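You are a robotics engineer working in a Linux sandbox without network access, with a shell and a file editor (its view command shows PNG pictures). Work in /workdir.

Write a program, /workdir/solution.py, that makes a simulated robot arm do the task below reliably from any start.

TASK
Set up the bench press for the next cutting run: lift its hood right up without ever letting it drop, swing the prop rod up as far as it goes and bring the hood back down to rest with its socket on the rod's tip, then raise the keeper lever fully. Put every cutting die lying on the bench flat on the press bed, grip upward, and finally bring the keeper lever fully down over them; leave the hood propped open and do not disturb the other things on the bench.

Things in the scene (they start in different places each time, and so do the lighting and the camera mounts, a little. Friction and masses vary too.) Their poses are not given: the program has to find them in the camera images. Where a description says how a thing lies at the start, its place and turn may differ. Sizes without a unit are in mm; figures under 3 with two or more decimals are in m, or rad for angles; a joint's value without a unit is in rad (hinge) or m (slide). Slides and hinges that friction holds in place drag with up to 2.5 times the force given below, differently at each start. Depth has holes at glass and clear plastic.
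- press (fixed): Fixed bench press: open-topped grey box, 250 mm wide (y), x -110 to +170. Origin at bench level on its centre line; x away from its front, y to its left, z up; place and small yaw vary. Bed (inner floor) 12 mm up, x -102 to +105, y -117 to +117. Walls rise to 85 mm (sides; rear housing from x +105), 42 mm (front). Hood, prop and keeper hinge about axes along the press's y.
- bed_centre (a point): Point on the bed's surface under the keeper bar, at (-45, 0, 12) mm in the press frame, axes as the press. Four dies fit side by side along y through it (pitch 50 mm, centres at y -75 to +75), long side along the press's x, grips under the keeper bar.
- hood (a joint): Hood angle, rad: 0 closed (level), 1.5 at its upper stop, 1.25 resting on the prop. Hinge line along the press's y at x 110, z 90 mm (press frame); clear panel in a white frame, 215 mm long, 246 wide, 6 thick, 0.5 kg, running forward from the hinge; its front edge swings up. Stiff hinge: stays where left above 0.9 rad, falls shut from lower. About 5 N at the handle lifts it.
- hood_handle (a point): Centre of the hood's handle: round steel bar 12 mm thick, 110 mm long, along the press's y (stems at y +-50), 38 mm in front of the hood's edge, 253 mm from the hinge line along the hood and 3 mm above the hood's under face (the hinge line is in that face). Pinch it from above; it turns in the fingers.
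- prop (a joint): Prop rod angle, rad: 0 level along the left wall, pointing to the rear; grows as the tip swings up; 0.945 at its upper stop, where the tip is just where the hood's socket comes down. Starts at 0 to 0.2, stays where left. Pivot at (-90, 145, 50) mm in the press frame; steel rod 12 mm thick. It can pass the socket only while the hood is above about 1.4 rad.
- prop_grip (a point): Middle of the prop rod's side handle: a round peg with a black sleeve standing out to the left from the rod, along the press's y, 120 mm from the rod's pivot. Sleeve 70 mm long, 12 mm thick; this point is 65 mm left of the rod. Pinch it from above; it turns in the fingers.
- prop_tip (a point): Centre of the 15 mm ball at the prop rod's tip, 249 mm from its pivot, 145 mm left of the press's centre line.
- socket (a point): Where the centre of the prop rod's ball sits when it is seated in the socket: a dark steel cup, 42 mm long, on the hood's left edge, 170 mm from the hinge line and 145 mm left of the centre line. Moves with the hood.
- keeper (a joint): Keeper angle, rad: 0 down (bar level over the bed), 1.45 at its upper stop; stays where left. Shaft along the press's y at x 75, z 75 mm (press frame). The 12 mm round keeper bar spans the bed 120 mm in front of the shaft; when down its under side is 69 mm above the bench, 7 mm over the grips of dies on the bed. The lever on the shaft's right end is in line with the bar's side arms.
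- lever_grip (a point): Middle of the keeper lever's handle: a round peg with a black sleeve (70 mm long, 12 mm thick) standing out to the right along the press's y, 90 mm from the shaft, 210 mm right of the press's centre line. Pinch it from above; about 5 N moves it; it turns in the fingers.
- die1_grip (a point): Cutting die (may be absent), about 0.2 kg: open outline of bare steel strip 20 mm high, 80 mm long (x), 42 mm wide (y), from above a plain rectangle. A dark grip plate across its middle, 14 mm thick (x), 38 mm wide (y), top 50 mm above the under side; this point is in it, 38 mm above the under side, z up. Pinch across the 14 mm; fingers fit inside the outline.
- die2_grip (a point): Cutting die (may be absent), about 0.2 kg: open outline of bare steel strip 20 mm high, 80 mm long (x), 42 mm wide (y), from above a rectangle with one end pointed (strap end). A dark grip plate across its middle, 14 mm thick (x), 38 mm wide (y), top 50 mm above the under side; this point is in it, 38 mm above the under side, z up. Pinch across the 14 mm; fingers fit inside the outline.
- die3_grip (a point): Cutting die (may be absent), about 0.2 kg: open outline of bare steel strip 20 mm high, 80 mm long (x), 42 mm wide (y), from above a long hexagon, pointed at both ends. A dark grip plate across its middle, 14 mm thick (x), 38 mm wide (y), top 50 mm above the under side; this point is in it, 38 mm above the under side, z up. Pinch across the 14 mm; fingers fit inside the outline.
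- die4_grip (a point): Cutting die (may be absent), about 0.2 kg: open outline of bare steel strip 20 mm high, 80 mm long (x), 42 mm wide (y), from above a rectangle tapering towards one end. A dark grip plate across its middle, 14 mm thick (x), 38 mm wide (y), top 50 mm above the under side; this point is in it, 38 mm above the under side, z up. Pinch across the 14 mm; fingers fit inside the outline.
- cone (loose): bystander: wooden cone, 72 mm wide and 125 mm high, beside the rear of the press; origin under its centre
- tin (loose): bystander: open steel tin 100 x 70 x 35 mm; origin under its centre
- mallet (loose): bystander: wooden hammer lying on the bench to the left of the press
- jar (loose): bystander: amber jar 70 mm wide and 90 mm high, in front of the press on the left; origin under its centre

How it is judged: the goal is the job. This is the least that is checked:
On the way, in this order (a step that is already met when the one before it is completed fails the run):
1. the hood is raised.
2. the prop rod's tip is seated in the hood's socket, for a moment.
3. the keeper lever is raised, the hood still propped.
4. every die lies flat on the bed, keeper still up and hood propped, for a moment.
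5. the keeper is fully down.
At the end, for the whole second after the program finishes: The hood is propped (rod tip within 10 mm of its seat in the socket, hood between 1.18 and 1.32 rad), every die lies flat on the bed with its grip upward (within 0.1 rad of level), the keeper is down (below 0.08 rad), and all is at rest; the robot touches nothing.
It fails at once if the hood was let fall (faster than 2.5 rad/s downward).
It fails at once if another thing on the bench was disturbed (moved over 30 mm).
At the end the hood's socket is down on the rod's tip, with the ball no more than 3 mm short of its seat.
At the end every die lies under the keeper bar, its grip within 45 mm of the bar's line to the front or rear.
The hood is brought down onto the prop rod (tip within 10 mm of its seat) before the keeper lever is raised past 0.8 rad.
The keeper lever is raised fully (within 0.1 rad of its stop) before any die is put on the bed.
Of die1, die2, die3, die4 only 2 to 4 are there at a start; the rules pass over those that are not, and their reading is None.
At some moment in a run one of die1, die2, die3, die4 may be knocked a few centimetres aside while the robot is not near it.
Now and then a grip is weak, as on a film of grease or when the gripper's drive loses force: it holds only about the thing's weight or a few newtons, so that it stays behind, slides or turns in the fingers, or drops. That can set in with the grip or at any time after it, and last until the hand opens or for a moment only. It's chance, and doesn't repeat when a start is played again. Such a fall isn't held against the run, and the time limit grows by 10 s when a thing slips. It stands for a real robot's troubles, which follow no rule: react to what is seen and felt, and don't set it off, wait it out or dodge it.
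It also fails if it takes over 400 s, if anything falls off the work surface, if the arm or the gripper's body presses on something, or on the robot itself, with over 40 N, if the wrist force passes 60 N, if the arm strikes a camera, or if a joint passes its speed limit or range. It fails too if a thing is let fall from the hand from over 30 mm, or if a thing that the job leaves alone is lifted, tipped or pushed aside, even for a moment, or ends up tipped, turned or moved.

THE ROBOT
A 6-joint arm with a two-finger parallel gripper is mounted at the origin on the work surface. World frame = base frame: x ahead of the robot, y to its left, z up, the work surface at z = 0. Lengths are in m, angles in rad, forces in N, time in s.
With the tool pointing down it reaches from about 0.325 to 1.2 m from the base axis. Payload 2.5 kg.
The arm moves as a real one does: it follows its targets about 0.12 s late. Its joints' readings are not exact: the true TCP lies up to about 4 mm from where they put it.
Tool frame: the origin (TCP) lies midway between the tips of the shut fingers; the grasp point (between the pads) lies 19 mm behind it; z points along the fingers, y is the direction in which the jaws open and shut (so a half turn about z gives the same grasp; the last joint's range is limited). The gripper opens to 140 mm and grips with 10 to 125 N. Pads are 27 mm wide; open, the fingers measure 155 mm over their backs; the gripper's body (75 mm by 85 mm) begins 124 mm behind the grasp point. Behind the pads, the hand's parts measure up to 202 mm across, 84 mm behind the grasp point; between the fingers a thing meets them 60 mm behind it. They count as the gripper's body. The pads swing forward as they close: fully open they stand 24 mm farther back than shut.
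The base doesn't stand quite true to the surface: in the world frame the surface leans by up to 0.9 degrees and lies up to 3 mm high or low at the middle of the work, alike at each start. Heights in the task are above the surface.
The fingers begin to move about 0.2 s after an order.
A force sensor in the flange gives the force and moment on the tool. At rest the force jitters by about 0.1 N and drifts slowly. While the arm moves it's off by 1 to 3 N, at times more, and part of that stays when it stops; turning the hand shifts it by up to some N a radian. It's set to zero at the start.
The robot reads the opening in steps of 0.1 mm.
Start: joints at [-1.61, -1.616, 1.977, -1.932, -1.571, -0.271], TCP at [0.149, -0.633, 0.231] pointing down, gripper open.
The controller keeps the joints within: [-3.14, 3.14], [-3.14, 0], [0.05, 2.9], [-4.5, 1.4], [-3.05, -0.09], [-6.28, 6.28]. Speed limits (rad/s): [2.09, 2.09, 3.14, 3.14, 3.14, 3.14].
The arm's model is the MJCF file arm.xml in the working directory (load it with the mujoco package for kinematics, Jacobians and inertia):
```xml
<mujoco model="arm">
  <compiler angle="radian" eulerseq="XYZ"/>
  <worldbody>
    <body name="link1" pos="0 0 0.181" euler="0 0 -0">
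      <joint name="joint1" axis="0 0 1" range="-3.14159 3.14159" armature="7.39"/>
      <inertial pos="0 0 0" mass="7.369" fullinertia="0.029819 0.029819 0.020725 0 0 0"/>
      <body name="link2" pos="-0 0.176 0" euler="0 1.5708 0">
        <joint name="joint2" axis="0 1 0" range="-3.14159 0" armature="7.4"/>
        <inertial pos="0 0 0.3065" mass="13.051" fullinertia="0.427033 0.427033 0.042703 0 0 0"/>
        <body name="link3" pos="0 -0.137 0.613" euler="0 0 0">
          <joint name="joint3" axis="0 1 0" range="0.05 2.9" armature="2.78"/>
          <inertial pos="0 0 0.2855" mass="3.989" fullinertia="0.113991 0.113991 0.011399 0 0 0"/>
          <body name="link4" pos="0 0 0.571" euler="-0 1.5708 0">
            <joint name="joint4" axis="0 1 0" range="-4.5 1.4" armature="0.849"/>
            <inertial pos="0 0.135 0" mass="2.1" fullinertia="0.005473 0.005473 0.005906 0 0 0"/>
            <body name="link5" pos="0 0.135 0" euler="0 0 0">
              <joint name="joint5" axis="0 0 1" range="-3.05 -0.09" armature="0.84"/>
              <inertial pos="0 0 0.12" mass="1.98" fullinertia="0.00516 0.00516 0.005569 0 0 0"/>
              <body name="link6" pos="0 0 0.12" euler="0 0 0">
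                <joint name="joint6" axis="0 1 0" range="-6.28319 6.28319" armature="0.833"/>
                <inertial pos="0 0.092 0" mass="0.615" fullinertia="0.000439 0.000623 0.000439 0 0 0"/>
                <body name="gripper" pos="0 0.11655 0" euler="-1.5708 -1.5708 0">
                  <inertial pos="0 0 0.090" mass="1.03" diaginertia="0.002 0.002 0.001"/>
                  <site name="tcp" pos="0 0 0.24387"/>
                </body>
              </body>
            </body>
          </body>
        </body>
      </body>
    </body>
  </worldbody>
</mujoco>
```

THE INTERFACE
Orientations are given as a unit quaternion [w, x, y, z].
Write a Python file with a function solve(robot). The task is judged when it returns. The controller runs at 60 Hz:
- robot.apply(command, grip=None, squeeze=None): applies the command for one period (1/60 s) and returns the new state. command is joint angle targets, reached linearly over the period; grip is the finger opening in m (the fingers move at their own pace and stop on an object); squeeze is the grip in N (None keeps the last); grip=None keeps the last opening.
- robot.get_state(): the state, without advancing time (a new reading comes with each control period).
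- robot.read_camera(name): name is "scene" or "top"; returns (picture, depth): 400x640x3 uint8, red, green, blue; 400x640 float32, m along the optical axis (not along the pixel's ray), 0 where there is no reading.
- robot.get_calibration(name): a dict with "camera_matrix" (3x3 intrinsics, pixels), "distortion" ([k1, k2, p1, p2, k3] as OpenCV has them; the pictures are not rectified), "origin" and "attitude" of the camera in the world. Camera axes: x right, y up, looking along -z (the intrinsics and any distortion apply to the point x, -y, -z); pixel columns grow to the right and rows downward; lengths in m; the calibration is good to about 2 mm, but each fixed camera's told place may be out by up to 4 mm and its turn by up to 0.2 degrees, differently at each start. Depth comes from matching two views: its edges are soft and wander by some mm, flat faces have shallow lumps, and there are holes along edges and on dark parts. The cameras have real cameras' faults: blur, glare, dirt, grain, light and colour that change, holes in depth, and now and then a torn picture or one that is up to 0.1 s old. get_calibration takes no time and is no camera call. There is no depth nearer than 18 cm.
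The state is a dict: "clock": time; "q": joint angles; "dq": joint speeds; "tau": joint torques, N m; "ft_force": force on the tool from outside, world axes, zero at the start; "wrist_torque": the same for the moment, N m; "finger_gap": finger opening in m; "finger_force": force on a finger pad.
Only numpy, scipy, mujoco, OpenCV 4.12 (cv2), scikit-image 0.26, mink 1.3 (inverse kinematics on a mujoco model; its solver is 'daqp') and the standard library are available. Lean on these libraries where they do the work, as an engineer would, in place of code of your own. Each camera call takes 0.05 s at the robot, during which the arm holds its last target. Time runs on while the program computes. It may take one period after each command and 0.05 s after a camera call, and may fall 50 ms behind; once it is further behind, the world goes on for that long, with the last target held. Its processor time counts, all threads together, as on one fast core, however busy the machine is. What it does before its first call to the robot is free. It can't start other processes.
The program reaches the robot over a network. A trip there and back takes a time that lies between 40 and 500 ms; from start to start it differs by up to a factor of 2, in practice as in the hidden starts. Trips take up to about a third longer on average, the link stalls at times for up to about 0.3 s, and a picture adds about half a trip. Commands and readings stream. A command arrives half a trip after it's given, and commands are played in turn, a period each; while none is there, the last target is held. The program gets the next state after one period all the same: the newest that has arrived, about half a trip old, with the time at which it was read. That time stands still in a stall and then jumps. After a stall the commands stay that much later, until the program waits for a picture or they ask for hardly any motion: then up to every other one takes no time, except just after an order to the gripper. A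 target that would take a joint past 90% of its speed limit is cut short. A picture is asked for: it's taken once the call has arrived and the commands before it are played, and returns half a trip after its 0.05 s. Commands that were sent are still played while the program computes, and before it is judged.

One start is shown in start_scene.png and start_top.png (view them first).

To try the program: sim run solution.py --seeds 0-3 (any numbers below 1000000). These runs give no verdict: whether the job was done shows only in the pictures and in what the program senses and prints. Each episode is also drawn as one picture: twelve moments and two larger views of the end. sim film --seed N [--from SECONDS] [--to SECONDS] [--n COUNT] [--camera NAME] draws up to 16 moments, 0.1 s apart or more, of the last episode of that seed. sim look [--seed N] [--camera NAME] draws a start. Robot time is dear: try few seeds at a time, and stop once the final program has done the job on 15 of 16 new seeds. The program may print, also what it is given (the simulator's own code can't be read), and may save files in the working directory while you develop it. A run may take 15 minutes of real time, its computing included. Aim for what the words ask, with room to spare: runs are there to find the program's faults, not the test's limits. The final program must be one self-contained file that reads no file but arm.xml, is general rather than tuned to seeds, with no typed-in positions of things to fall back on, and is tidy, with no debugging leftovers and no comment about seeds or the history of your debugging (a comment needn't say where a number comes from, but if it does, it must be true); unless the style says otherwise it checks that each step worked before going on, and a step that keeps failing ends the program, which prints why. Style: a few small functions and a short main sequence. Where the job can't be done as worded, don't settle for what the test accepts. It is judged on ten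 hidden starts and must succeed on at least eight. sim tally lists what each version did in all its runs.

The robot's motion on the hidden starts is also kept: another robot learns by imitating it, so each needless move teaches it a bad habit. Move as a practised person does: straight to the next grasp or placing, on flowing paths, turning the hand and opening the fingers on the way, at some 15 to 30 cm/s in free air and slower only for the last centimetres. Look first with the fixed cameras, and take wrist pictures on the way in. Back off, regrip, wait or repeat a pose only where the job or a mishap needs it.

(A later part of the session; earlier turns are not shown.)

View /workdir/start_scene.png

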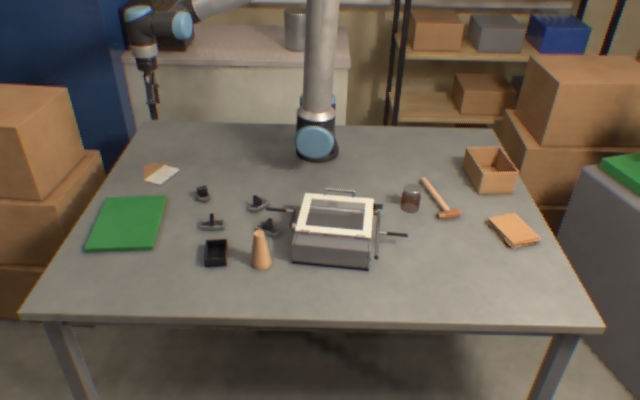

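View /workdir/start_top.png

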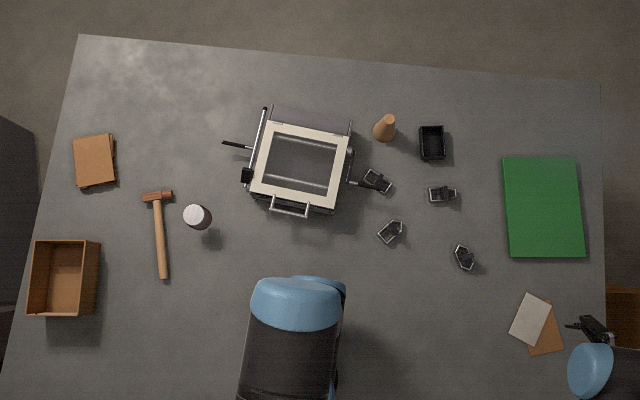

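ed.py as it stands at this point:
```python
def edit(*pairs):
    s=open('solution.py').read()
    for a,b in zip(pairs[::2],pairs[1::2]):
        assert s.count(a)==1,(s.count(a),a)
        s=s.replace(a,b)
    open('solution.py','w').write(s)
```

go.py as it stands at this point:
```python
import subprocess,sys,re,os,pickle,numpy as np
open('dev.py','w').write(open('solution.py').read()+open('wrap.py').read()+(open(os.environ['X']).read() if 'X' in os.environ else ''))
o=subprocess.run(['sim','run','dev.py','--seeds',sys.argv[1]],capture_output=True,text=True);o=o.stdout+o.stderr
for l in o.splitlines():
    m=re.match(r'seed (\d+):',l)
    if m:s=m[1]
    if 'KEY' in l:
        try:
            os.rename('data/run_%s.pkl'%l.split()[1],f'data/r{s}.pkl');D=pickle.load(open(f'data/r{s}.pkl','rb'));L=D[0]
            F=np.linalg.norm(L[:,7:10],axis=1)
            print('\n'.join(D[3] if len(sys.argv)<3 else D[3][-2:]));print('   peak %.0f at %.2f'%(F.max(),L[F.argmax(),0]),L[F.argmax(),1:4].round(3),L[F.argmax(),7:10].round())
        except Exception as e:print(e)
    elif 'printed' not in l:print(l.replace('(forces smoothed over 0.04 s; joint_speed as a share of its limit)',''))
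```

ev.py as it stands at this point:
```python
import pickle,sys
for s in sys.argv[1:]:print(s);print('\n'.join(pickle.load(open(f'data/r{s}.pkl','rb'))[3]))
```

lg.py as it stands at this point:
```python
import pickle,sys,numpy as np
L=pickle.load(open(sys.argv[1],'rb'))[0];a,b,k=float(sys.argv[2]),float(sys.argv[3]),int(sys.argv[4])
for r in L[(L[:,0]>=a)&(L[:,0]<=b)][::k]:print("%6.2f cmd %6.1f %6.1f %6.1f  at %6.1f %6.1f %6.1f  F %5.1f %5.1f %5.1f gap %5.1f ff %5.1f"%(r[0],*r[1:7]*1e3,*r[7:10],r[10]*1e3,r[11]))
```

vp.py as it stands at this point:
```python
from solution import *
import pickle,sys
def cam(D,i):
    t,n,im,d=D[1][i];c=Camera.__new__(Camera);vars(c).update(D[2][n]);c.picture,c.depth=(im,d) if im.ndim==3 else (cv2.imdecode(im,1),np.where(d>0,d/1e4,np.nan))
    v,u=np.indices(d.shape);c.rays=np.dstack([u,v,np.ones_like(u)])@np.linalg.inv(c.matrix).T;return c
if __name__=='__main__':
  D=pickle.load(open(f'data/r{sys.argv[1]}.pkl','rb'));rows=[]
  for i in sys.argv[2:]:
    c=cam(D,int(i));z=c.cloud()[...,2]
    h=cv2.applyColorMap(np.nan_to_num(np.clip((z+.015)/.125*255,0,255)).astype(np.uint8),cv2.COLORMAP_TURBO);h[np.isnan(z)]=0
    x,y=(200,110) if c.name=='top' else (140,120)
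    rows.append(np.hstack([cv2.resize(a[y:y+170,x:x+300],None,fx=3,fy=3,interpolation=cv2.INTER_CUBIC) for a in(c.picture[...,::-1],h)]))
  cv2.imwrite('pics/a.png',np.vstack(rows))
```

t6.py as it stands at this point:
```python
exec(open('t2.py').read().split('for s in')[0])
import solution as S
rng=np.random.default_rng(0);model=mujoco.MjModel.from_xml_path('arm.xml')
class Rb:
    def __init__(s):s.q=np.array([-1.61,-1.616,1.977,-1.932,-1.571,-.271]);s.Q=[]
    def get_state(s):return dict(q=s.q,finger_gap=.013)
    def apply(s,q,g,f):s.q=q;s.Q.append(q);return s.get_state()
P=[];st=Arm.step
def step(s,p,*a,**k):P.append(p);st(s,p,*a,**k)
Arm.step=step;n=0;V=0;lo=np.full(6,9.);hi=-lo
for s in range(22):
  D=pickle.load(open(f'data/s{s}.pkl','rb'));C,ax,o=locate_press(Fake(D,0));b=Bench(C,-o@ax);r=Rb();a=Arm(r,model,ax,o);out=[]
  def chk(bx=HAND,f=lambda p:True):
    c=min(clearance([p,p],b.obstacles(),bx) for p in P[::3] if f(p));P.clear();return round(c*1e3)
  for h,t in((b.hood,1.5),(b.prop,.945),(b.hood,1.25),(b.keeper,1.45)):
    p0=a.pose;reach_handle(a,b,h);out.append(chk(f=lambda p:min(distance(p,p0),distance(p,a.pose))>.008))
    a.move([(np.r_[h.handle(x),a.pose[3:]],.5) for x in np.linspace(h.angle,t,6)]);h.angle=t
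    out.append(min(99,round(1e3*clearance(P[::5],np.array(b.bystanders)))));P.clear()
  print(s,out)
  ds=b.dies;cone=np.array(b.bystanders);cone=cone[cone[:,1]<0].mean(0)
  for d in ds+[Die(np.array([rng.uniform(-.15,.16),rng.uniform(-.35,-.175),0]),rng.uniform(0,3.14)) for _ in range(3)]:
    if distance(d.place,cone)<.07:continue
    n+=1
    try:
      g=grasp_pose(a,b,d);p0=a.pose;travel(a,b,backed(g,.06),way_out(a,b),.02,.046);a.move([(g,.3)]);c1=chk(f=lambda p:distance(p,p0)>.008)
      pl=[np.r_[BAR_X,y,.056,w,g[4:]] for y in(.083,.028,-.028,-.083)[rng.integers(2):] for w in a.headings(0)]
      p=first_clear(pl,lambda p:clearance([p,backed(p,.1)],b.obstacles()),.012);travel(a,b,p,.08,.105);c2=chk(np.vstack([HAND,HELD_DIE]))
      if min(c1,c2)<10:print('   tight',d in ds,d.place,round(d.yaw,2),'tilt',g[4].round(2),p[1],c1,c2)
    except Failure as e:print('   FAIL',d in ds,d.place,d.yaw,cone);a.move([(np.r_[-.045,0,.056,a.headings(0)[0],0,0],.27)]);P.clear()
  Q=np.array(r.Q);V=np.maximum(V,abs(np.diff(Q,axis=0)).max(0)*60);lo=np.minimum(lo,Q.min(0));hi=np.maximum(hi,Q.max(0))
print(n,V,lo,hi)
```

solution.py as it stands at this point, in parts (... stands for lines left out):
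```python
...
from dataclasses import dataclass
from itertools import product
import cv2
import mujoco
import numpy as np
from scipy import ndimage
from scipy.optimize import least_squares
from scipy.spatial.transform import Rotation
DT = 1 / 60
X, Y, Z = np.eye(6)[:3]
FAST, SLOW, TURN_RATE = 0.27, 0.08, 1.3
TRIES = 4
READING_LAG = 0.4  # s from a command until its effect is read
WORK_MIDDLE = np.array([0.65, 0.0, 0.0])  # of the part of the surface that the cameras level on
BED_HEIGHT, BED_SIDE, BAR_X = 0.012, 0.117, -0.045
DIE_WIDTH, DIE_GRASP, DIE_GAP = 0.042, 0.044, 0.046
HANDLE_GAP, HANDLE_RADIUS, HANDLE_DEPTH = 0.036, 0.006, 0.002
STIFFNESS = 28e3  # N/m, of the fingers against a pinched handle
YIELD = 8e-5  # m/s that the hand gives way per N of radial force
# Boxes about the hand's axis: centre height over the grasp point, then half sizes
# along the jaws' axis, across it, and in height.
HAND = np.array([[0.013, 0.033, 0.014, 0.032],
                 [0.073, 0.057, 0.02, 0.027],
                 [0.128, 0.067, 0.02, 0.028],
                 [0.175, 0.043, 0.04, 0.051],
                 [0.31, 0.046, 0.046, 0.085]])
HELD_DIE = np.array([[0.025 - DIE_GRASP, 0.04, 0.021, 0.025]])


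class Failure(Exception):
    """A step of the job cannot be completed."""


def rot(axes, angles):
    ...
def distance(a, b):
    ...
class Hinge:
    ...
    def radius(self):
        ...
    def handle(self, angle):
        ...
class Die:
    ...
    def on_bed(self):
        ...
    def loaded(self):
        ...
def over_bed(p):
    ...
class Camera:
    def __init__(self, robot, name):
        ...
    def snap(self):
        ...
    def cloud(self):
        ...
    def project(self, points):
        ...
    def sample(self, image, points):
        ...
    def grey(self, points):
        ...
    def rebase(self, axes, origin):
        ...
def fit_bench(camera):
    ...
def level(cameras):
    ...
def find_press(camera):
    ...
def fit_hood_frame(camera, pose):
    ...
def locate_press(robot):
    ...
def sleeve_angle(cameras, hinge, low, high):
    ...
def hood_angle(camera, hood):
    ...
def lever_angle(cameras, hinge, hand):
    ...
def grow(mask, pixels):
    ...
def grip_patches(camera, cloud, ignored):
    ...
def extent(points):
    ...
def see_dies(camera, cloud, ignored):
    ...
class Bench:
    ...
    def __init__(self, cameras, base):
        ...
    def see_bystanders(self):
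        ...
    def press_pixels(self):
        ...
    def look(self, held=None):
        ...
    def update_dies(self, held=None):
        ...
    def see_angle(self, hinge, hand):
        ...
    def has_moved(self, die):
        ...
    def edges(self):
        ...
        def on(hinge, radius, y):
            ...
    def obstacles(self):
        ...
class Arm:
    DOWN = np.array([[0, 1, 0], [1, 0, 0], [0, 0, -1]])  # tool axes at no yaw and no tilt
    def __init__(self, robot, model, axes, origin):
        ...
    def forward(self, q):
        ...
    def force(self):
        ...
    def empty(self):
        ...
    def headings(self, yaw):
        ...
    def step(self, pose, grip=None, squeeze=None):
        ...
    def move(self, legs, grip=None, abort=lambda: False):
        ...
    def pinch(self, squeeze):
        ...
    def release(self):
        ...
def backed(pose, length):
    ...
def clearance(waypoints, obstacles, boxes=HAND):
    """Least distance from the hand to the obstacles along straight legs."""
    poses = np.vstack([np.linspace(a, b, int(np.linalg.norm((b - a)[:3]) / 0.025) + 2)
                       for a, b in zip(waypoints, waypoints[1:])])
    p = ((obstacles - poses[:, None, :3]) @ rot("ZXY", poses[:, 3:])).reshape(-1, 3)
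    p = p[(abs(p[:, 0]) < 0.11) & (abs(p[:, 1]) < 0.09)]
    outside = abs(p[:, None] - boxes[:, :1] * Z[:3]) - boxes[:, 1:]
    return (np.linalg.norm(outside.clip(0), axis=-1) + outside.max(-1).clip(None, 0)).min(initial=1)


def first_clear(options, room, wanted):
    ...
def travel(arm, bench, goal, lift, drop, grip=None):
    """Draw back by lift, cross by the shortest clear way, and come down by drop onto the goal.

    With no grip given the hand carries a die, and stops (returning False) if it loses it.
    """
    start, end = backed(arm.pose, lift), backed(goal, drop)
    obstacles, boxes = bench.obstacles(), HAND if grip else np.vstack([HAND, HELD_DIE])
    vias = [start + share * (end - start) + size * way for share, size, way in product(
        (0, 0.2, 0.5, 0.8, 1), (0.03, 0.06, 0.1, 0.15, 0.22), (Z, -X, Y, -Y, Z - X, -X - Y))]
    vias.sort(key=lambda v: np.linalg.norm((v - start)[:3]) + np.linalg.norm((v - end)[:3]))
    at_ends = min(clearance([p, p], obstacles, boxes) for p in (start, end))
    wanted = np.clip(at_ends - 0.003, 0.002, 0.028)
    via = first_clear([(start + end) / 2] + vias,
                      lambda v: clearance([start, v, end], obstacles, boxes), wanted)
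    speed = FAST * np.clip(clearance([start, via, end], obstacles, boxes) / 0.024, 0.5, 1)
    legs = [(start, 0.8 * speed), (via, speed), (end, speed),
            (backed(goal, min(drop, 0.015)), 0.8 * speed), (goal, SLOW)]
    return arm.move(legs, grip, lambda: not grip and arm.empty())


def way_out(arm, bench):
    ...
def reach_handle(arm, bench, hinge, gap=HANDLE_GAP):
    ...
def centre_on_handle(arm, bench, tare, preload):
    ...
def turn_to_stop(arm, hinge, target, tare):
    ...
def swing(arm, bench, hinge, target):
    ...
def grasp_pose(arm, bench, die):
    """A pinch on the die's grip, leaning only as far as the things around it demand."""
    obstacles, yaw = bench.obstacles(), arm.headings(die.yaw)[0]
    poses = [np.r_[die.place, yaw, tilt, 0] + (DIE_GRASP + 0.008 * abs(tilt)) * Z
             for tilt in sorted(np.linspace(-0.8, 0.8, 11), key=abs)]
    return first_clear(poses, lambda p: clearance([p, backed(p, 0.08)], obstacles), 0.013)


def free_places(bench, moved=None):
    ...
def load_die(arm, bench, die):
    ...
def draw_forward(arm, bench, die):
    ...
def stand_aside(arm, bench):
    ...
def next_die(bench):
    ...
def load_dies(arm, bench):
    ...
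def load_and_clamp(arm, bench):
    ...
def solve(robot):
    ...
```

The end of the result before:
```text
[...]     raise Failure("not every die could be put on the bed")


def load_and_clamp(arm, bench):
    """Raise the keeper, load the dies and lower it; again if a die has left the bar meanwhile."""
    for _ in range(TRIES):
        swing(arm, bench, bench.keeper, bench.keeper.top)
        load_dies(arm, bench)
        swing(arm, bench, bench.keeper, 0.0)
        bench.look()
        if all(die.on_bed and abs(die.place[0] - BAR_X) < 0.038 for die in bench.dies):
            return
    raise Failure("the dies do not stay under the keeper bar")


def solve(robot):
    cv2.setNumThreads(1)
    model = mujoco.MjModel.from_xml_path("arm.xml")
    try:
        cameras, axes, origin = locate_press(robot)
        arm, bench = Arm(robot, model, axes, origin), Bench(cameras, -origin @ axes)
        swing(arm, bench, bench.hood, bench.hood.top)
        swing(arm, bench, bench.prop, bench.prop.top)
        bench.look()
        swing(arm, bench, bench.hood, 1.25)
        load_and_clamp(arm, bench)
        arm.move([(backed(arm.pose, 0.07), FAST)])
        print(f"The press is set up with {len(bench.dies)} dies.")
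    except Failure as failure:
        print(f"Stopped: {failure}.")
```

```bash
cd /workdir; python - <<'E'
from ed import edit
edit("HELD_DIE = np.array([[0.025 - DIE_GRASP, 0.04, 0.021, 0.025]])","HAND_WITH_DIE = np.vstack([HAND, [0.025 - DIE_GRASP, 0.04, 0.021, 0.025]])",
"np.vstack([HAND, HELD_DIE])","HAND_WITH_DIE",
"    return first_clear(poses, lambda p: clearance([p, backed(p, 0.08)], obstacles), 0.013)",
"    return first_clear(\n        poses, lambda p: clearance([p, backed(p, 0.08)], obstacles, HAND_WITH_DIE), 0.013)")
E
sed -i 's/np.vstack(\[HAND,HELD_DIE\])/HAND_WITH_DIE/' t6.py
sed -i 's/    c=min(clearance(\[p,p\],b.obstacles(),bx) for p in P\[::3\] if f(p));/    global W;W=min((p for p in P[::3] if f(p)),key=lambda p:clearance([p,p],b.obstacles(),bx));c=clearance([W,W],b.obstacles(),bx);/; s/p\[1\],c1,c2)/p[1],c1,c2,W,clearance([W,W],np.array(b.bystanders),HAND_WITH_DIE).round(3))/' t6.py; python t6.py | grep -E "FAIL|tight|^1[0-9][0-9]"
```

```text
   tight False [ 0.126 -0.187  0.   ] 1.12 tilt -0.16 0.028 -3 -2 [ 0.058 -0.271  0.124 -2.018 -0.16   0.   ] 0.06
   FAIL False [ 0.042 -0.176  0.   ] 2.979683139304583 [ 0.205 -0.251  0.088]
   tight False [ 0.07  -0.187  0.   ] 0.36 tilt -0.8 0.028 9 -1 [-0.138 -0.141  0.129 -3.142 -0.8    0.   ] 1.0
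   tight False [ 0.076 -0.188  0.   ] 3.04 tilt -0.8 0.028 3 3 [ 0.076 -0.188  0.05  -3.244 -0.8    0.   ] 1.0
   tight False [ 0.099 -0.188  0.   ] 0.84 tilt -0.32 0.083 5 5 [ 0.099 -0.189  0.05  -2.306 -0.32   0.   ] 0.009
   tight True [ 0.126 -0.273  0.   ] 2.47 tilt 0.32 0.083 18 1 [ 0.091 -0.304  0.122 -3.812  0.32   0.   ] 1.0
   tight False [ 0.132 -0.252  0.   ] 1.82 tilt 0.0 0.028 6 7 [ 0.094 -0.276  0.125 -4.428  0.     0.   ] 1.0
   tight False [-0.122 -0.178  0.   ] 1.79 tilt -0.16 0.028 15 9 [-0.132 -0.175  0.128 -4.446 -0.16   0.   ] 1.0
   tight False [ 0.07  -0.269  0.   ] 1.59 tilt 0.32 0.028 5 5 [ 0.059 -0.305  0.122 -4.69   0.32   0.   ] 1.0
   tight False [ 0.095 -0.21   0.   ] 1.01 tilt -0.32 0.028 9 9 [ 0.042 -0.298  0.122 -2.13  -0.32   0.   ] 1.0
136 [0.99  0.681 0.897 0.882 0.789 1.782] [-1.608 -2.381  1.659 -2.704 -1.884 -0.999] [ 0.539 -1.131  2.684 -1.304 -0.836  4.802]
```

```bash
cd /workdir; python - <<'E'
from ed import edit
edit("""    vias = [start + share * (end - start) + size * way for share, size, way in product(
        (0, 0.2, 0.5, 0.8, 1), (0.03, 0.06, 0.1, 0.15, 0.22), (Z, -X, Y, -Y, Z - X, -X - Y))]
""","""    ways = Z, -X, Y, -Y, Z - X, Z - Y, -X - Y, backed(start, 1) - start
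    vias = [start + share * (end - start) + size * way for share, size, way
            in product((0, 0.2, 0.5, 0.8, 1), (0.03, 0.06, 0.1, 0.15, 0.22), ways)]
""","/ 0.025) + 2","/ 0.02) + 2")
E
time python t6.py | grep -E "FAIL|tight|^1[0-9][0-9]"; python go.py 10,11 q
```

```text
   FAIL False [ 0.126 -0.187  0.   ] 1.1234769176664805 [ 0.161 -0.256  0.087]
   FAIL False [ 0.042 -0.176  0.   ] 2.979683139304583 [ 0.205 -0.251  0.088]
   tight False [ 0.07  -0.187  0.   ] 0.36 tilt -0.8 0.028 9 9 [ 0.07  -0.187  0.05  -2.781 -0.8    0.   ] 1.0
   tight False [ 0.076 -0.188  0.   ] 3.04 tilt -0.8 0.028 3 3 [ 0.076 -0.188  0.05  -3.244 -0.8    0.   ] 1.0
   tight False [ 0.099 -0.188  0.   ] 0.84 tilt -0.32 0.083 5 5 [ 0.099 -0.189  0.05  -2.306 -0.32   0.   ] 0.009
   tight True [ 0.126 -0.273  0.   ] 2.47 tilt 0.32 0.083 18 1 [ 0.091 -0.304  0.122 -3.812  0.32   0.   ] 1.0
   tight False [ 0.132 -0.252  0.   ] 1.82 tilt 0.0 0.028 6 7 [ 0.094 -0.276  0.125 -4.428  0.     0.   ] 1.0
   tight False [-0.122 -0.178  0.   ] 1.79 tilt -0.16 0.028 15 9 [-0.132 -0.175  0.128 -4.446 -0.16   0.   ] 1.0
   tight False [ 0.07  -0.269  0.   ] 1.59 tilt 0.32 0.028 5 5 [ 0.059 -0.305  0.122 -4.69   0.32   0.   ] 1.0
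   tight False [ 0.095 -0.21   0.   ] 1.01 tilt -0.32 0.028 9 9 [ 0.042 -0.298  0.122 -2.13  -0.32   0.   ] 1.0
136 [0.99  0.681 0.897 0.882 0.789 1.782] [-1.608 -2.381  1.556 -2.704 -1.884 -0.999] [ 0.539 -1.131  2.684 -1.042 -0.836  4.802]
seed 10: ran (78.13 s, 0.4 s of it while the program computed)
  peaks : {'wrist_N': 43.3, 'joint_speed': 0.38}
 76.03 look 18 (-65 104 12 71) (-22 99 12 -69 hid) (-44 28 12 -5 hid) (-42 -27 12 1 hid) (-39 -83 12 0 hid)
 76.03 END [1.236, 0.934, nan]
   peak 56 at 40.77 [-0.045  0.083  0.056] [-11.   7.  55.]
    The press is set up with 4 dies.
seed 11: ran (194.13 s, 0.24 s of it while the program computed)
  peaks : {'wrist_N': 38.9, 'joint_speed': 0.47}
191.73 look 55 (-534 639 13 9 hid) (-45 -28 12 0 hid) (-45 27 12 0 hid) (-45 -83 12 0 hid) (-45 82 12 0 hid)
191.73 END [1.238, 0.944, 1.446]
   peak 35 at 17.30 [-0.014  0.21   0.149] [ 18.   2. -31.]
    A die moved or slipped; trying again.
    A die moved or slipped; trying again.
    Stopped: not every die could be put on the bed.
seed 10 drawn, picture: /workdir/pics/film_51_10.png
seed 11 drawn, picture: /workdir/pics/film_51_11.png
2 run

real	0m44.543s
user	0m44.553s
sys	0m0.323s
```

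```bash
cd /workdir; python ev.py 10 | tail -n +8; python ev.py 11 | sed -n 5,40p;  python lg.py data/r10.pkl 34.5 41 6; python vp.py 10 8 16
```

View /workdir/pics/a.png

```text
 25.73 shift 0.2
 30.40 turn keeper 0.004->1.476 True T 4.7 Fr [-20  -3  -6  -6  -3  -1   3   5  11  10   5   2  -1   0   7] max 22 pinch 22
 30.53 look 3 (-201 -420 0 -72) (144 -275 0 -36 hid) (24 -455 0 20 hid) (-90 -407 0 86 hid)
 33.68 look 5 (-201 -420 0 -72 hid) (24 -455 0 20 hid) (-90 -407 0 86 hid) (144 -275 0 -36 hid)
 40.97 die [ 0.145 -0.276  0.   ] -> [-0.045  0.083  0.056 -3.142  0.     0.   ] True Fmax 56 Fend [ -0.3 -12.4  -1.1]
 40.97 look 6 (24 -453 0 27) (-90 -406 0 -88) (-201 -421 0 -66) (-45 82 12 0 hid)
 45.47 look 8 (24 -453 0 27 hid) (-201 -421 0 -66 hid) (-45 82 12 0 hid) (-90 -406 0 -88 hid)
 50.20 die [-0.091 -0.407  0.   ] -> [-0.045  0.028  0.056 -3.142  0.     0.   ] True Fmax 12 Fend [-1.   0.6 -2.1]
 50.20 look 9 (25 -453 0 28) (-200 -421 0 -69) (-45 82 12 0 hid) (-45 27 12 0 hid)
 54.90 look 11 (-52 95 12 36) (26 -454 0 20) (-43 27 12 6) (-200 -421 0 -69 hid)
 59.17 die [-0.201 -0.422  0.   ] -> [-0.045 -0.027  0.056 -3.142  0.     0.   ] True Fmax 5 Fend [-0.  -0.5 -2.6]
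 59.17 look 12 (25 -455 0 31) (-52 95 12 36 hid) (-43 27 12 6 hid) (-45 -27 12 0 hid)
 63.53 look 14 (-22 99 12 -66) (-52 97 12 40) (-44 27 12 -2) (-41 -27 12 3) (25 -455 0 31 hid)
 67.53 die [ 0.026 -0.455  0.   ] -> [-0.045 -0.082  0.056 -3.142  0.     0.   ] True Fmax 5 Fend [-0.5 -0.2 -2.2]
 67.53 look 15 (-21 100 12 -71) (-51 94 12 29) (-44 27 12 -2 hid) (-41 -27 12 3 hid) (-45 -82 12 0 hid)
 70.12 look 16 (-22 99 12 -69) (-52 98 12 41) (-44 28 12 -5) (-42 -27 12 1) (-39 -83 12 0)
 74.78 turn keeper 1.450->-0.068 True T 3.7 Fr [1 1 7 2 1 0 0 4 3 3 3 4] max 15 pinch 2
 74.92 look 17 (-22 99 12 -69 hid) (-44 28 12 -5 hid) (-42 -27 12 1 hid) (-39 -83 12 0 hid)
 76.03 look 18 (-65 104 12 71) (-22 99 12 -69 hid) (-44 28 12 -5 hid) (-42 -27 12 1 hid) (-39 -83 12 0 hid)
 76.03 END [1.236, 0.934, nan]
 17.14 turn prop 0.000->0.947 True T 3.0 Fr [ 3  3  1  0 -3 -5 -6 -8 -9] max 18 pinch 9
 17.30 look 2 (31 -206 0 -27) (24 -343 0 32) (-3 -498 0 88) (-203 -419 0 24)
 23.10 turn hood 1.500->1.234 True T 2.1 Fr [9 8 1 3 3 4 2] max 18 pinch 31
 26.74 shift 5.9
 30.93 turn keeper 0.076->1.478 True T 4.2 Fr [ 8 -2 -6 -2  0  5 13 16 12  3  1  0  4] max 21 pinch 19
 31.07 look 3 (31 -206 0 -27 hid) (24 -343 0 32 hid) (-3 -498 0 88 hid)
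 34.39 look 5 (24 -343 0 32 hid) (-3 -498 0 88 hid) (31 -206 0 -27 hid)
 36.21 die [ 0.032 -0.206  0.   ] -> [ 0.002 -0.217  0.133 -3.546 -0.64   0.   ] False Fmax 24 Fend [-2.5 -3.4 -1.1]
 36.21 look 6 (24 -343 0 32 hid) (-3 -498 0 88 hid) (31 -206 0 -27 hid)
 39.99 die [ 0.032 -0.206  0.   ] -> [-0.1    0.07   0.2   -3.142  0.     0.   ] False Fmax 6 Fend [-0.5  0.9  1.7]
 39.99 look 8 (27 -223 0 -18) (23 -342 0 33) (-5 -497 0 87) (-155 -400 0 24)
 43.87 look 10 (23 -342 0 33 hid) (-5 -497 0 87 hid) (-155 -400 0 24 hid) (27 -223 0 -18 hid)
 48.65 die [ 0.028 -0.223  0.   ] -> [-0.039  0.083  0.06  -3.142 -0.48   0.   ] True Fmax 15 Fend [-0.5 -1.8 -2.6]
 48.65 look 11 (27 -344 0 36) (-5 -499 0 -88) (-154 -401 0 26) (-45 82 12 0 hid)
 53.23 look 13 (-44 85 12 -1) (-5 -499 0 -88 hid) (-154 -401 0 26 hid) (27 -344 0 36 hid)
 57.92 die [ 0.027 -0.345  0.   ] -> [-0.039  0.03   0.056 -3.142  0.     0.   ] True Fmax 26 Fend [-0.5  0.1 -2.6]
 57.92 look 14 (-4 -499 0 87) (-155 -401 0 23) (-44 85 12 -1 hid) (-45 29 12 0 hid)
 63.17 look 16 (-44 85 12 -4) (-43 30 12 -3) (-4 -499 0 87 hid) (-155 -401 0 23 hid)
 67.88 die [-0.156 -0.401  0.   ] -> [-0.039 -0.026  0.056 -3.142  0.     0.   ] True Fmax 4 Fend [ 0.4 -1.  -2. ]
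 67.88 look 17 (-3 -499 0 -84) (-44 85 12 -4 hid) (-43 30 12 -3 hid) (-45 -25 12 0 hid)
 73.47 look 19 (-43 83 12 -4) (-43 31 12 -1) (-44 -31 12 -3) (-3 -499 0 -84 hid)
 78.30 die [-0.003 -0.5    0.   ] -> [-0.039 -0.085  0.056 -3.142  0.     0.   ] True Fmax 10 Fend [-1.4 -0.5 -1.3]
 78.30 look 20 (-44 84 12 -3) (-43 31 12 -1 hid) (-44 -31 12 -3 hid) (-45 -84 12 0 hid)
 81.65 look 21 (-45 83 12 -3) (-44 33 12 -4) (-42 -29 12 -1) (-46 -90 12 0)
 86.56 turn keeper 1.450->-0.072 True T 3.8 Fr [2 1 1 1 1 0 0 3 4 4 3 3] max 14 pinch 7
 86.69 look 22 (-534 639 13 9) (-45 83 12 -3 hid) (-44 33 12 -4 hid) (-42 -29 12 -1 hid) (-46 -90 12 0 hid)
 89.17 shift 6.0
 93.42 turn keeper 0.000->1.476 True T 4.3 Fr [-1  1 -4 -3  1  5  9 13 11  4  2  2  1] max 21 pinch 3
 93.54 look 23 (-44 83 12 0) (-43 31 12 -8) (-43 -30 12 2) (-44 -90 12 -5) (-534 639 13 9 hid)
 98.12 look 24 (-43 31 12 -8 hid) (-43 -30 12 2 hid) (-44 -90 12 -5 hid) (-534 639 13 9 hid) (-44 83 12 0 hid)
101.08 die [-0.044  0.084  0.012] -> [-0.039  0.085  0.056 -3.142  0.     0.   ] True Fmax 24 Fend [-0.7  0.2 -2.7]
101.08 look 25 (-43 31 12 -8 hid) (-43 -30 12 2 hid) (-44 -90 12 -5 hid) (-534 639 13 9 hid) (-45 84 12 0 hid)
104.12 look 26 (-43 -30 12 2 hid) (-44 -90 12 -5 hid) (-534 639 13 9 hid) (-45 84 12 0 hid) (-43 31 12 -8 hid)
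107.42 die [-0.043  0.032  0.012] -> [-0.039  0.027  0.056 -3.142  0.     0.   ] True Fmax 10 Fend [-0.9  1.1 -0.9]
107.42 look 27 (-44 -89 12 4) (-43 -30 12 2 hid) (-534 639 13 9 hid) (-45 84 12 0 hid) (-45 26 12 0 hid)
110.50 look 28 (-43 -30 12 2 hid) (-534 639 13 9 hid) (-45 84 12 0 hid) (-45 26 12 0 hid) (-44 -89 12 4 hid)
 34.51 cmd  144.8 -275.7   44.2  at  145.0 -275.8   44.1  F   0.8   0.4   2.8 gap  13.5 ff  13.3
 34.61 cmd  144.8 -275.7   46.6  at  145.0 -275.8   44.1  F   1.0   0.6   2.7 gap  13.5 ff  13.3
 34.71 cmd  144.8 -275.7   54.1  at  145.0 -275.8   44.1  F   0.7   0.6   2.8 gap  13.5 ff  13.3
 34.81 cmd  144.8 -275.7   66.7  at  144.8 -275.7   44.3  F   1.1   0.7  -1.5 gap  13.5 ff  12.9
 34.92 cmd  144.8 -275.7   81.5  at  144.5 -275.6   47.1  F   0.2   2.0  -2.6 gap  13.5 ff  12.9
 35.01 cmd  144.8 -275.8   96.5  at  144.4 -275.6   53.1  F   0.8   1.5  -2.7 gap  13.5 ff  12.9
 35.10 cmd  143.6 -276.9  110.2  at  144.5 -275.6   63.6  F   1.2  -0.3  -3.9 gap  13.5 ff  12.9
 35.22 cmd  138.6 -282.0  119.6  at  144.6 -275.7   80.2  F   0.0   1.2  -2.1 gap  13.5 ff  12.9
 35.31 cmd  128.4 -292.1  123.4  at  144.6 -275.8   93.8  F   0.2   1.2  -2.3 gap  13.5 ff  12.9
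 35.41 cmd  115.3 -305.2  124.0  at  143.5 -277.1  107.5  F   0.7   2.5  -2.5 gap  13.5 ff  12.9
 35.48 cmd  101.7 -318.8  124.0  at  140.5 -280.2  115.5  F   2.7   2.8  -2.0 gap  13.5 ff  12.9
 35.62 cmd   88.1 -332.4  124.0  at  128.7 -292.0  122.5  F   1.3   1.4  -1.6 gap  13.5 ff  12.9
 35.71 cmd   74.5 -346.0  124.0  at  117.8 -302.9  123.6  F   1.5   1.7  -1.6 gap  13.5 ff  12.9
 35.82 cmd   60.9 -359.6  124.0  at  103.7 -316.8  123.8  F   2.1   1.1  -1.9 gap  13.5 ff  12.9
 35.92 cmd   47.3 -373.3  124.0  at   90.2 -330.3  123.8  F   1.3   1.5  -3.0 gap  13.5 ff  12.9
 36.01 cmd   33.7 -386.9  124.0  at   77.7 -342.8  123.8  F   1.4   1.4  -2.6 gap  13.5 ff  12.9
 36.08 cmd   20.1 -400.5  124.0  at   68.7 -351.8  123.8  F   1.6   2.8  -1.3 gap  13.5 ff  12.9
 36.23 cmd    6.5 -414.1  124.0  at   48.3 -372.2  123.8  F   0.3   1.5  -2.1 gap  13.5 ff  12.9
 36.29 cmd   -7.1 -427.7  124.0  at   39.2 -381.3  123.8  F  -0.2   1.9  -1.5 gap  13.5 ff  12.9
 36.38 cmd  -20.7 -441.3  124.0  at   26.7 -393.8  123.8  F   2.4   1.9  -3.3 gap  13.5 ff  12.9
 36.52 cmd  -34.3 -454.9  124.0  at    8.6 -411.9  123.8  F   0.3   2.6  -1.7 gap  13.5 ff  12.9
 36.62 cmd  -47.9 -468.5  124.0  at   -6.2 -426.7  123.8  F   2.4   1.1  -2.4 gap  13.5 ff  12.9
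 36.72 cmd  -60.7 -480.2  124.1  at  -18.6 -439.1  123.8  F   1.3   1.2  -1.8 gap  13.5 ff  12.9
 36.83 cmd  -69.7 -483.6  124.5  at  -33.4 -453.8  123.8  F   1.4   1.4  -2.4 gap  13.5 ff  12.9
 36.91 cmd  -73.3 -474.6  125.3  at  -44.4 -464.8  123.8  F   0.2   1.5  -2.1 gap  13.5 ff  12.9
 37.01 cmd  -73.1 -457.3  126.5  at  -56.6 -476.2  123.9  F   1.3  -0.5  -2.5 gap  13.5 ff  12.9
 37.12 cmd  -72.1 -438.2  127.7  at  -67.2 -481.7  124.2  F   0.4  -1.5  -1.9 gap  13.5 ff  12.9
 37.21 cmd  -71.1 -419.0  128.9  at  -71.8 -476.4  124.8  F  -0.1  -0.2  -2.2 gap  13.5 ff  12.9
 37.31 cmd  -70.1 -399.8  130.1  at  -73.0 -462.3  125.9  F  -0.8   1.3  -1.2 gap  13.5 ff  12.9
 37.42 cmd  -69.1 -380.7  131.4  at  -72.3 -442.6  127.2  F   0.1   0.8  -2.0 gap  13.5 ff  12.9
 37.52 cmd  -68.1 -361.5  132.6  at  -71.4 -423.5  128.5  F   1.3   1.2  -0.4 gap  13.5 ff  12.9
 37.62 cmd  -67.1 -342.3  133.8  at  -70.4 -404.3  129.7  F   1.9  -0.1  -3.1 gap  13.5 ff  12.9
 37.71 cmd  -66.1 -323.1  135.0  at  -69.4 -386.8  130.9  F   2.2   1.4  -2.0 gap  13.5 ff  12.9
 37.82 cmd  -65.1 -304.0  136.3  at  -68.3 -366.0  132.2  F  -1.3  -0.5  -2.0 gap  13.5 ff  12.9
 37.91 cmd  -64.1 -284.8  137.5  at  -67.4 -348.4  133.3  F  -0.5   1.1  -2.4 gap  13.5 ff  12.9
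 38.01 cmd  -63.1 -265.6  138.7  at  -66.4 -329.2  134.5  F   0.8   1.3  -4.2 gap  13.5 ff  12.9
 38.08 cmd  -62.1 -246.4  139.9  at  -65.7 -314.9  135.4  F  -0.4  -0.2  -3.8 gap  13.5 ff  12.9
 38.20 cmd  -61.1 -227.2  141.2  at  -64.5 -292.5  136.8  F   0.7  -0.5  -2.1 gap  13.5 ff  12.9
 38.32 cmd  -60.1 -208.1  142.4  at  -63.3 -270.1  138.3  F   0.6   0.2  -2.2 gap  13.5 ff  12.9
 38.42 cmd  -59.1 -188.9  143.6  at  -62.3 -251.0  139.5  F   0.6   0.1  -2.2 gap  13.5 ff  12.9
 38.49 cmd  -58.1 -169.7  144.9  at  -61.6 -236.6  140.4  F  -0.7   0.8  -2.5 gap  13.5 ff  12.9
 38.62 cmd  -57.0 -150.5  146.1  at  -60.2 -211.0  142.0  F   0.8  -0.4  -1.1 gap  13.5 ff  12.9
 38.70 cmd  -56.0 -131.4  147.3  at  -59.5 -196.7  143.0  F   0.7  -0.5  -4.0 gap  13.5 ff  12.9
 38.82 cmd  -55.0 -112.2  148.5  at  -58.3 -174.3  144.4  F  -0.4   0.7  -2.3 gap  13.5 ff  12.9
 38.91 cmd  -54.0  -93.0  149.8  at  -57.4 -156.7  145.5  F  -0.5   1.3  -3.2 gap  13.5 ff  12.9
 38.98 cmd  -53.0  -73.8  151.0  at  -56.6 -142.4  146.4  F  -1.3   2.8  -2.3 gap  13.5 ff  12.9
 39.06 cmd  -52.0  -54.6  152.2  at  -55.9 -128.0  147.3  F  -1.0  -0.3  -2.4 gap  13.5 ff  12.9
 39.21 cmd  -51.0  -35.5  153.4  at  -54.4 -100.5  149.1  F   0.3  -0.3  -2.9 gap  13.5 ff  12.9
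 39.31 cmd  -50.0  -16.3  154.7  at  -53.4  -81.6  150.3  F  -0.9   0.8  -3.9 gap  13.5 ff  12.9
 39.38 cmd  -49.0    2.9  155.9  at  -52.8  -68.9  151.1  F   1.2   0.2  -1.5 gap  13.5 ff  12.9
 39.52 cmd  -48.0   22.1  157.1  at  -51.3  -41.7  152.9  F  -0.1  -1.2  -1.6 gap  13.5 ff  12.9
 39.59 cmd  -47.0   41.2  158.3  at  -50.6  -27.4  153.8  F  -1.0  -0.1  -1.8 gap  13.5 ff  12.9
 39.66 cmd  -46.0   59.7  158.9  at  -49.9  -14.6  154.6  F  -1.0  -0.2  -3.8 gap  13.5 ff  12.9
 39.80 cmd  -45.3   74.0  155.9  at  -48.5   12.6  156.4  F   0.8   0.5  -2.3 gap  13.5 ff  12.9
 39.92 cmd  -44.9   81.1  146.7  at  -47.2   36.5  157.9  F  -0.7   0.6  -2.0 gap  13.5 ff  12.9
 39.98 cmd  -44.8   82.8  132.7  at  -46.7   45.9  158.4  F  -1.4  -0.6  -3.4 gap  13.5 ff  12.9
 40.08 cmd  -44.8   82.8  117.3  at  -45.7   63.0  157.9  F   0.1   0.7  -0.9 gap  13.5 ff  12.9
 40.20 cmd  -44.8   82.8  101.9  at  -44.9   77.1  150.9  F  -0.8   0.6  -0.5 gap  13.5 ff  12.9
 40.27 cmd  -44.8   82.8   86.9  at  -44.7   80.8  142.5  F   0.3   0.3  -1.1 gap  13.5 ff  12.9
 40.40 cmd  -44.8   82.8   73.9  at  -44.6   82.5  124.7  F  -1.8  -2.6   8.1 gap  13.5 ff  13.3
 40.51 cmd  -44.8   82.8   64.4  at  -43.6   82.2  109.1  F  -3.5 -16.6  22.1 gap  13.5 ff  17.4
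 40.60 cmd  -44.8   82.8   58.8  at  -43.0   81.7   95.8  F  -3.9 -25.0  34.9 gap  13.5 ff  41.2
 40.72 cmd  -44.8   82.8   56.4  at  -42.6   81.2   80.0  F   1.3 -27.8  20.8 gap  13.5 ff  37.4
 40.77 cmd  -44.8   82.8   56.0  at  -42.4   82.6   73.8  F -10.5   6.9  54.6 gap  13.5 ff  56.4
 40.88 cmd  -44.8   82.8   56.0  at  -44.6   82.0   63.0  F  -0.4 -12.3  -1.4 gap  13.5 ff  35.4
```

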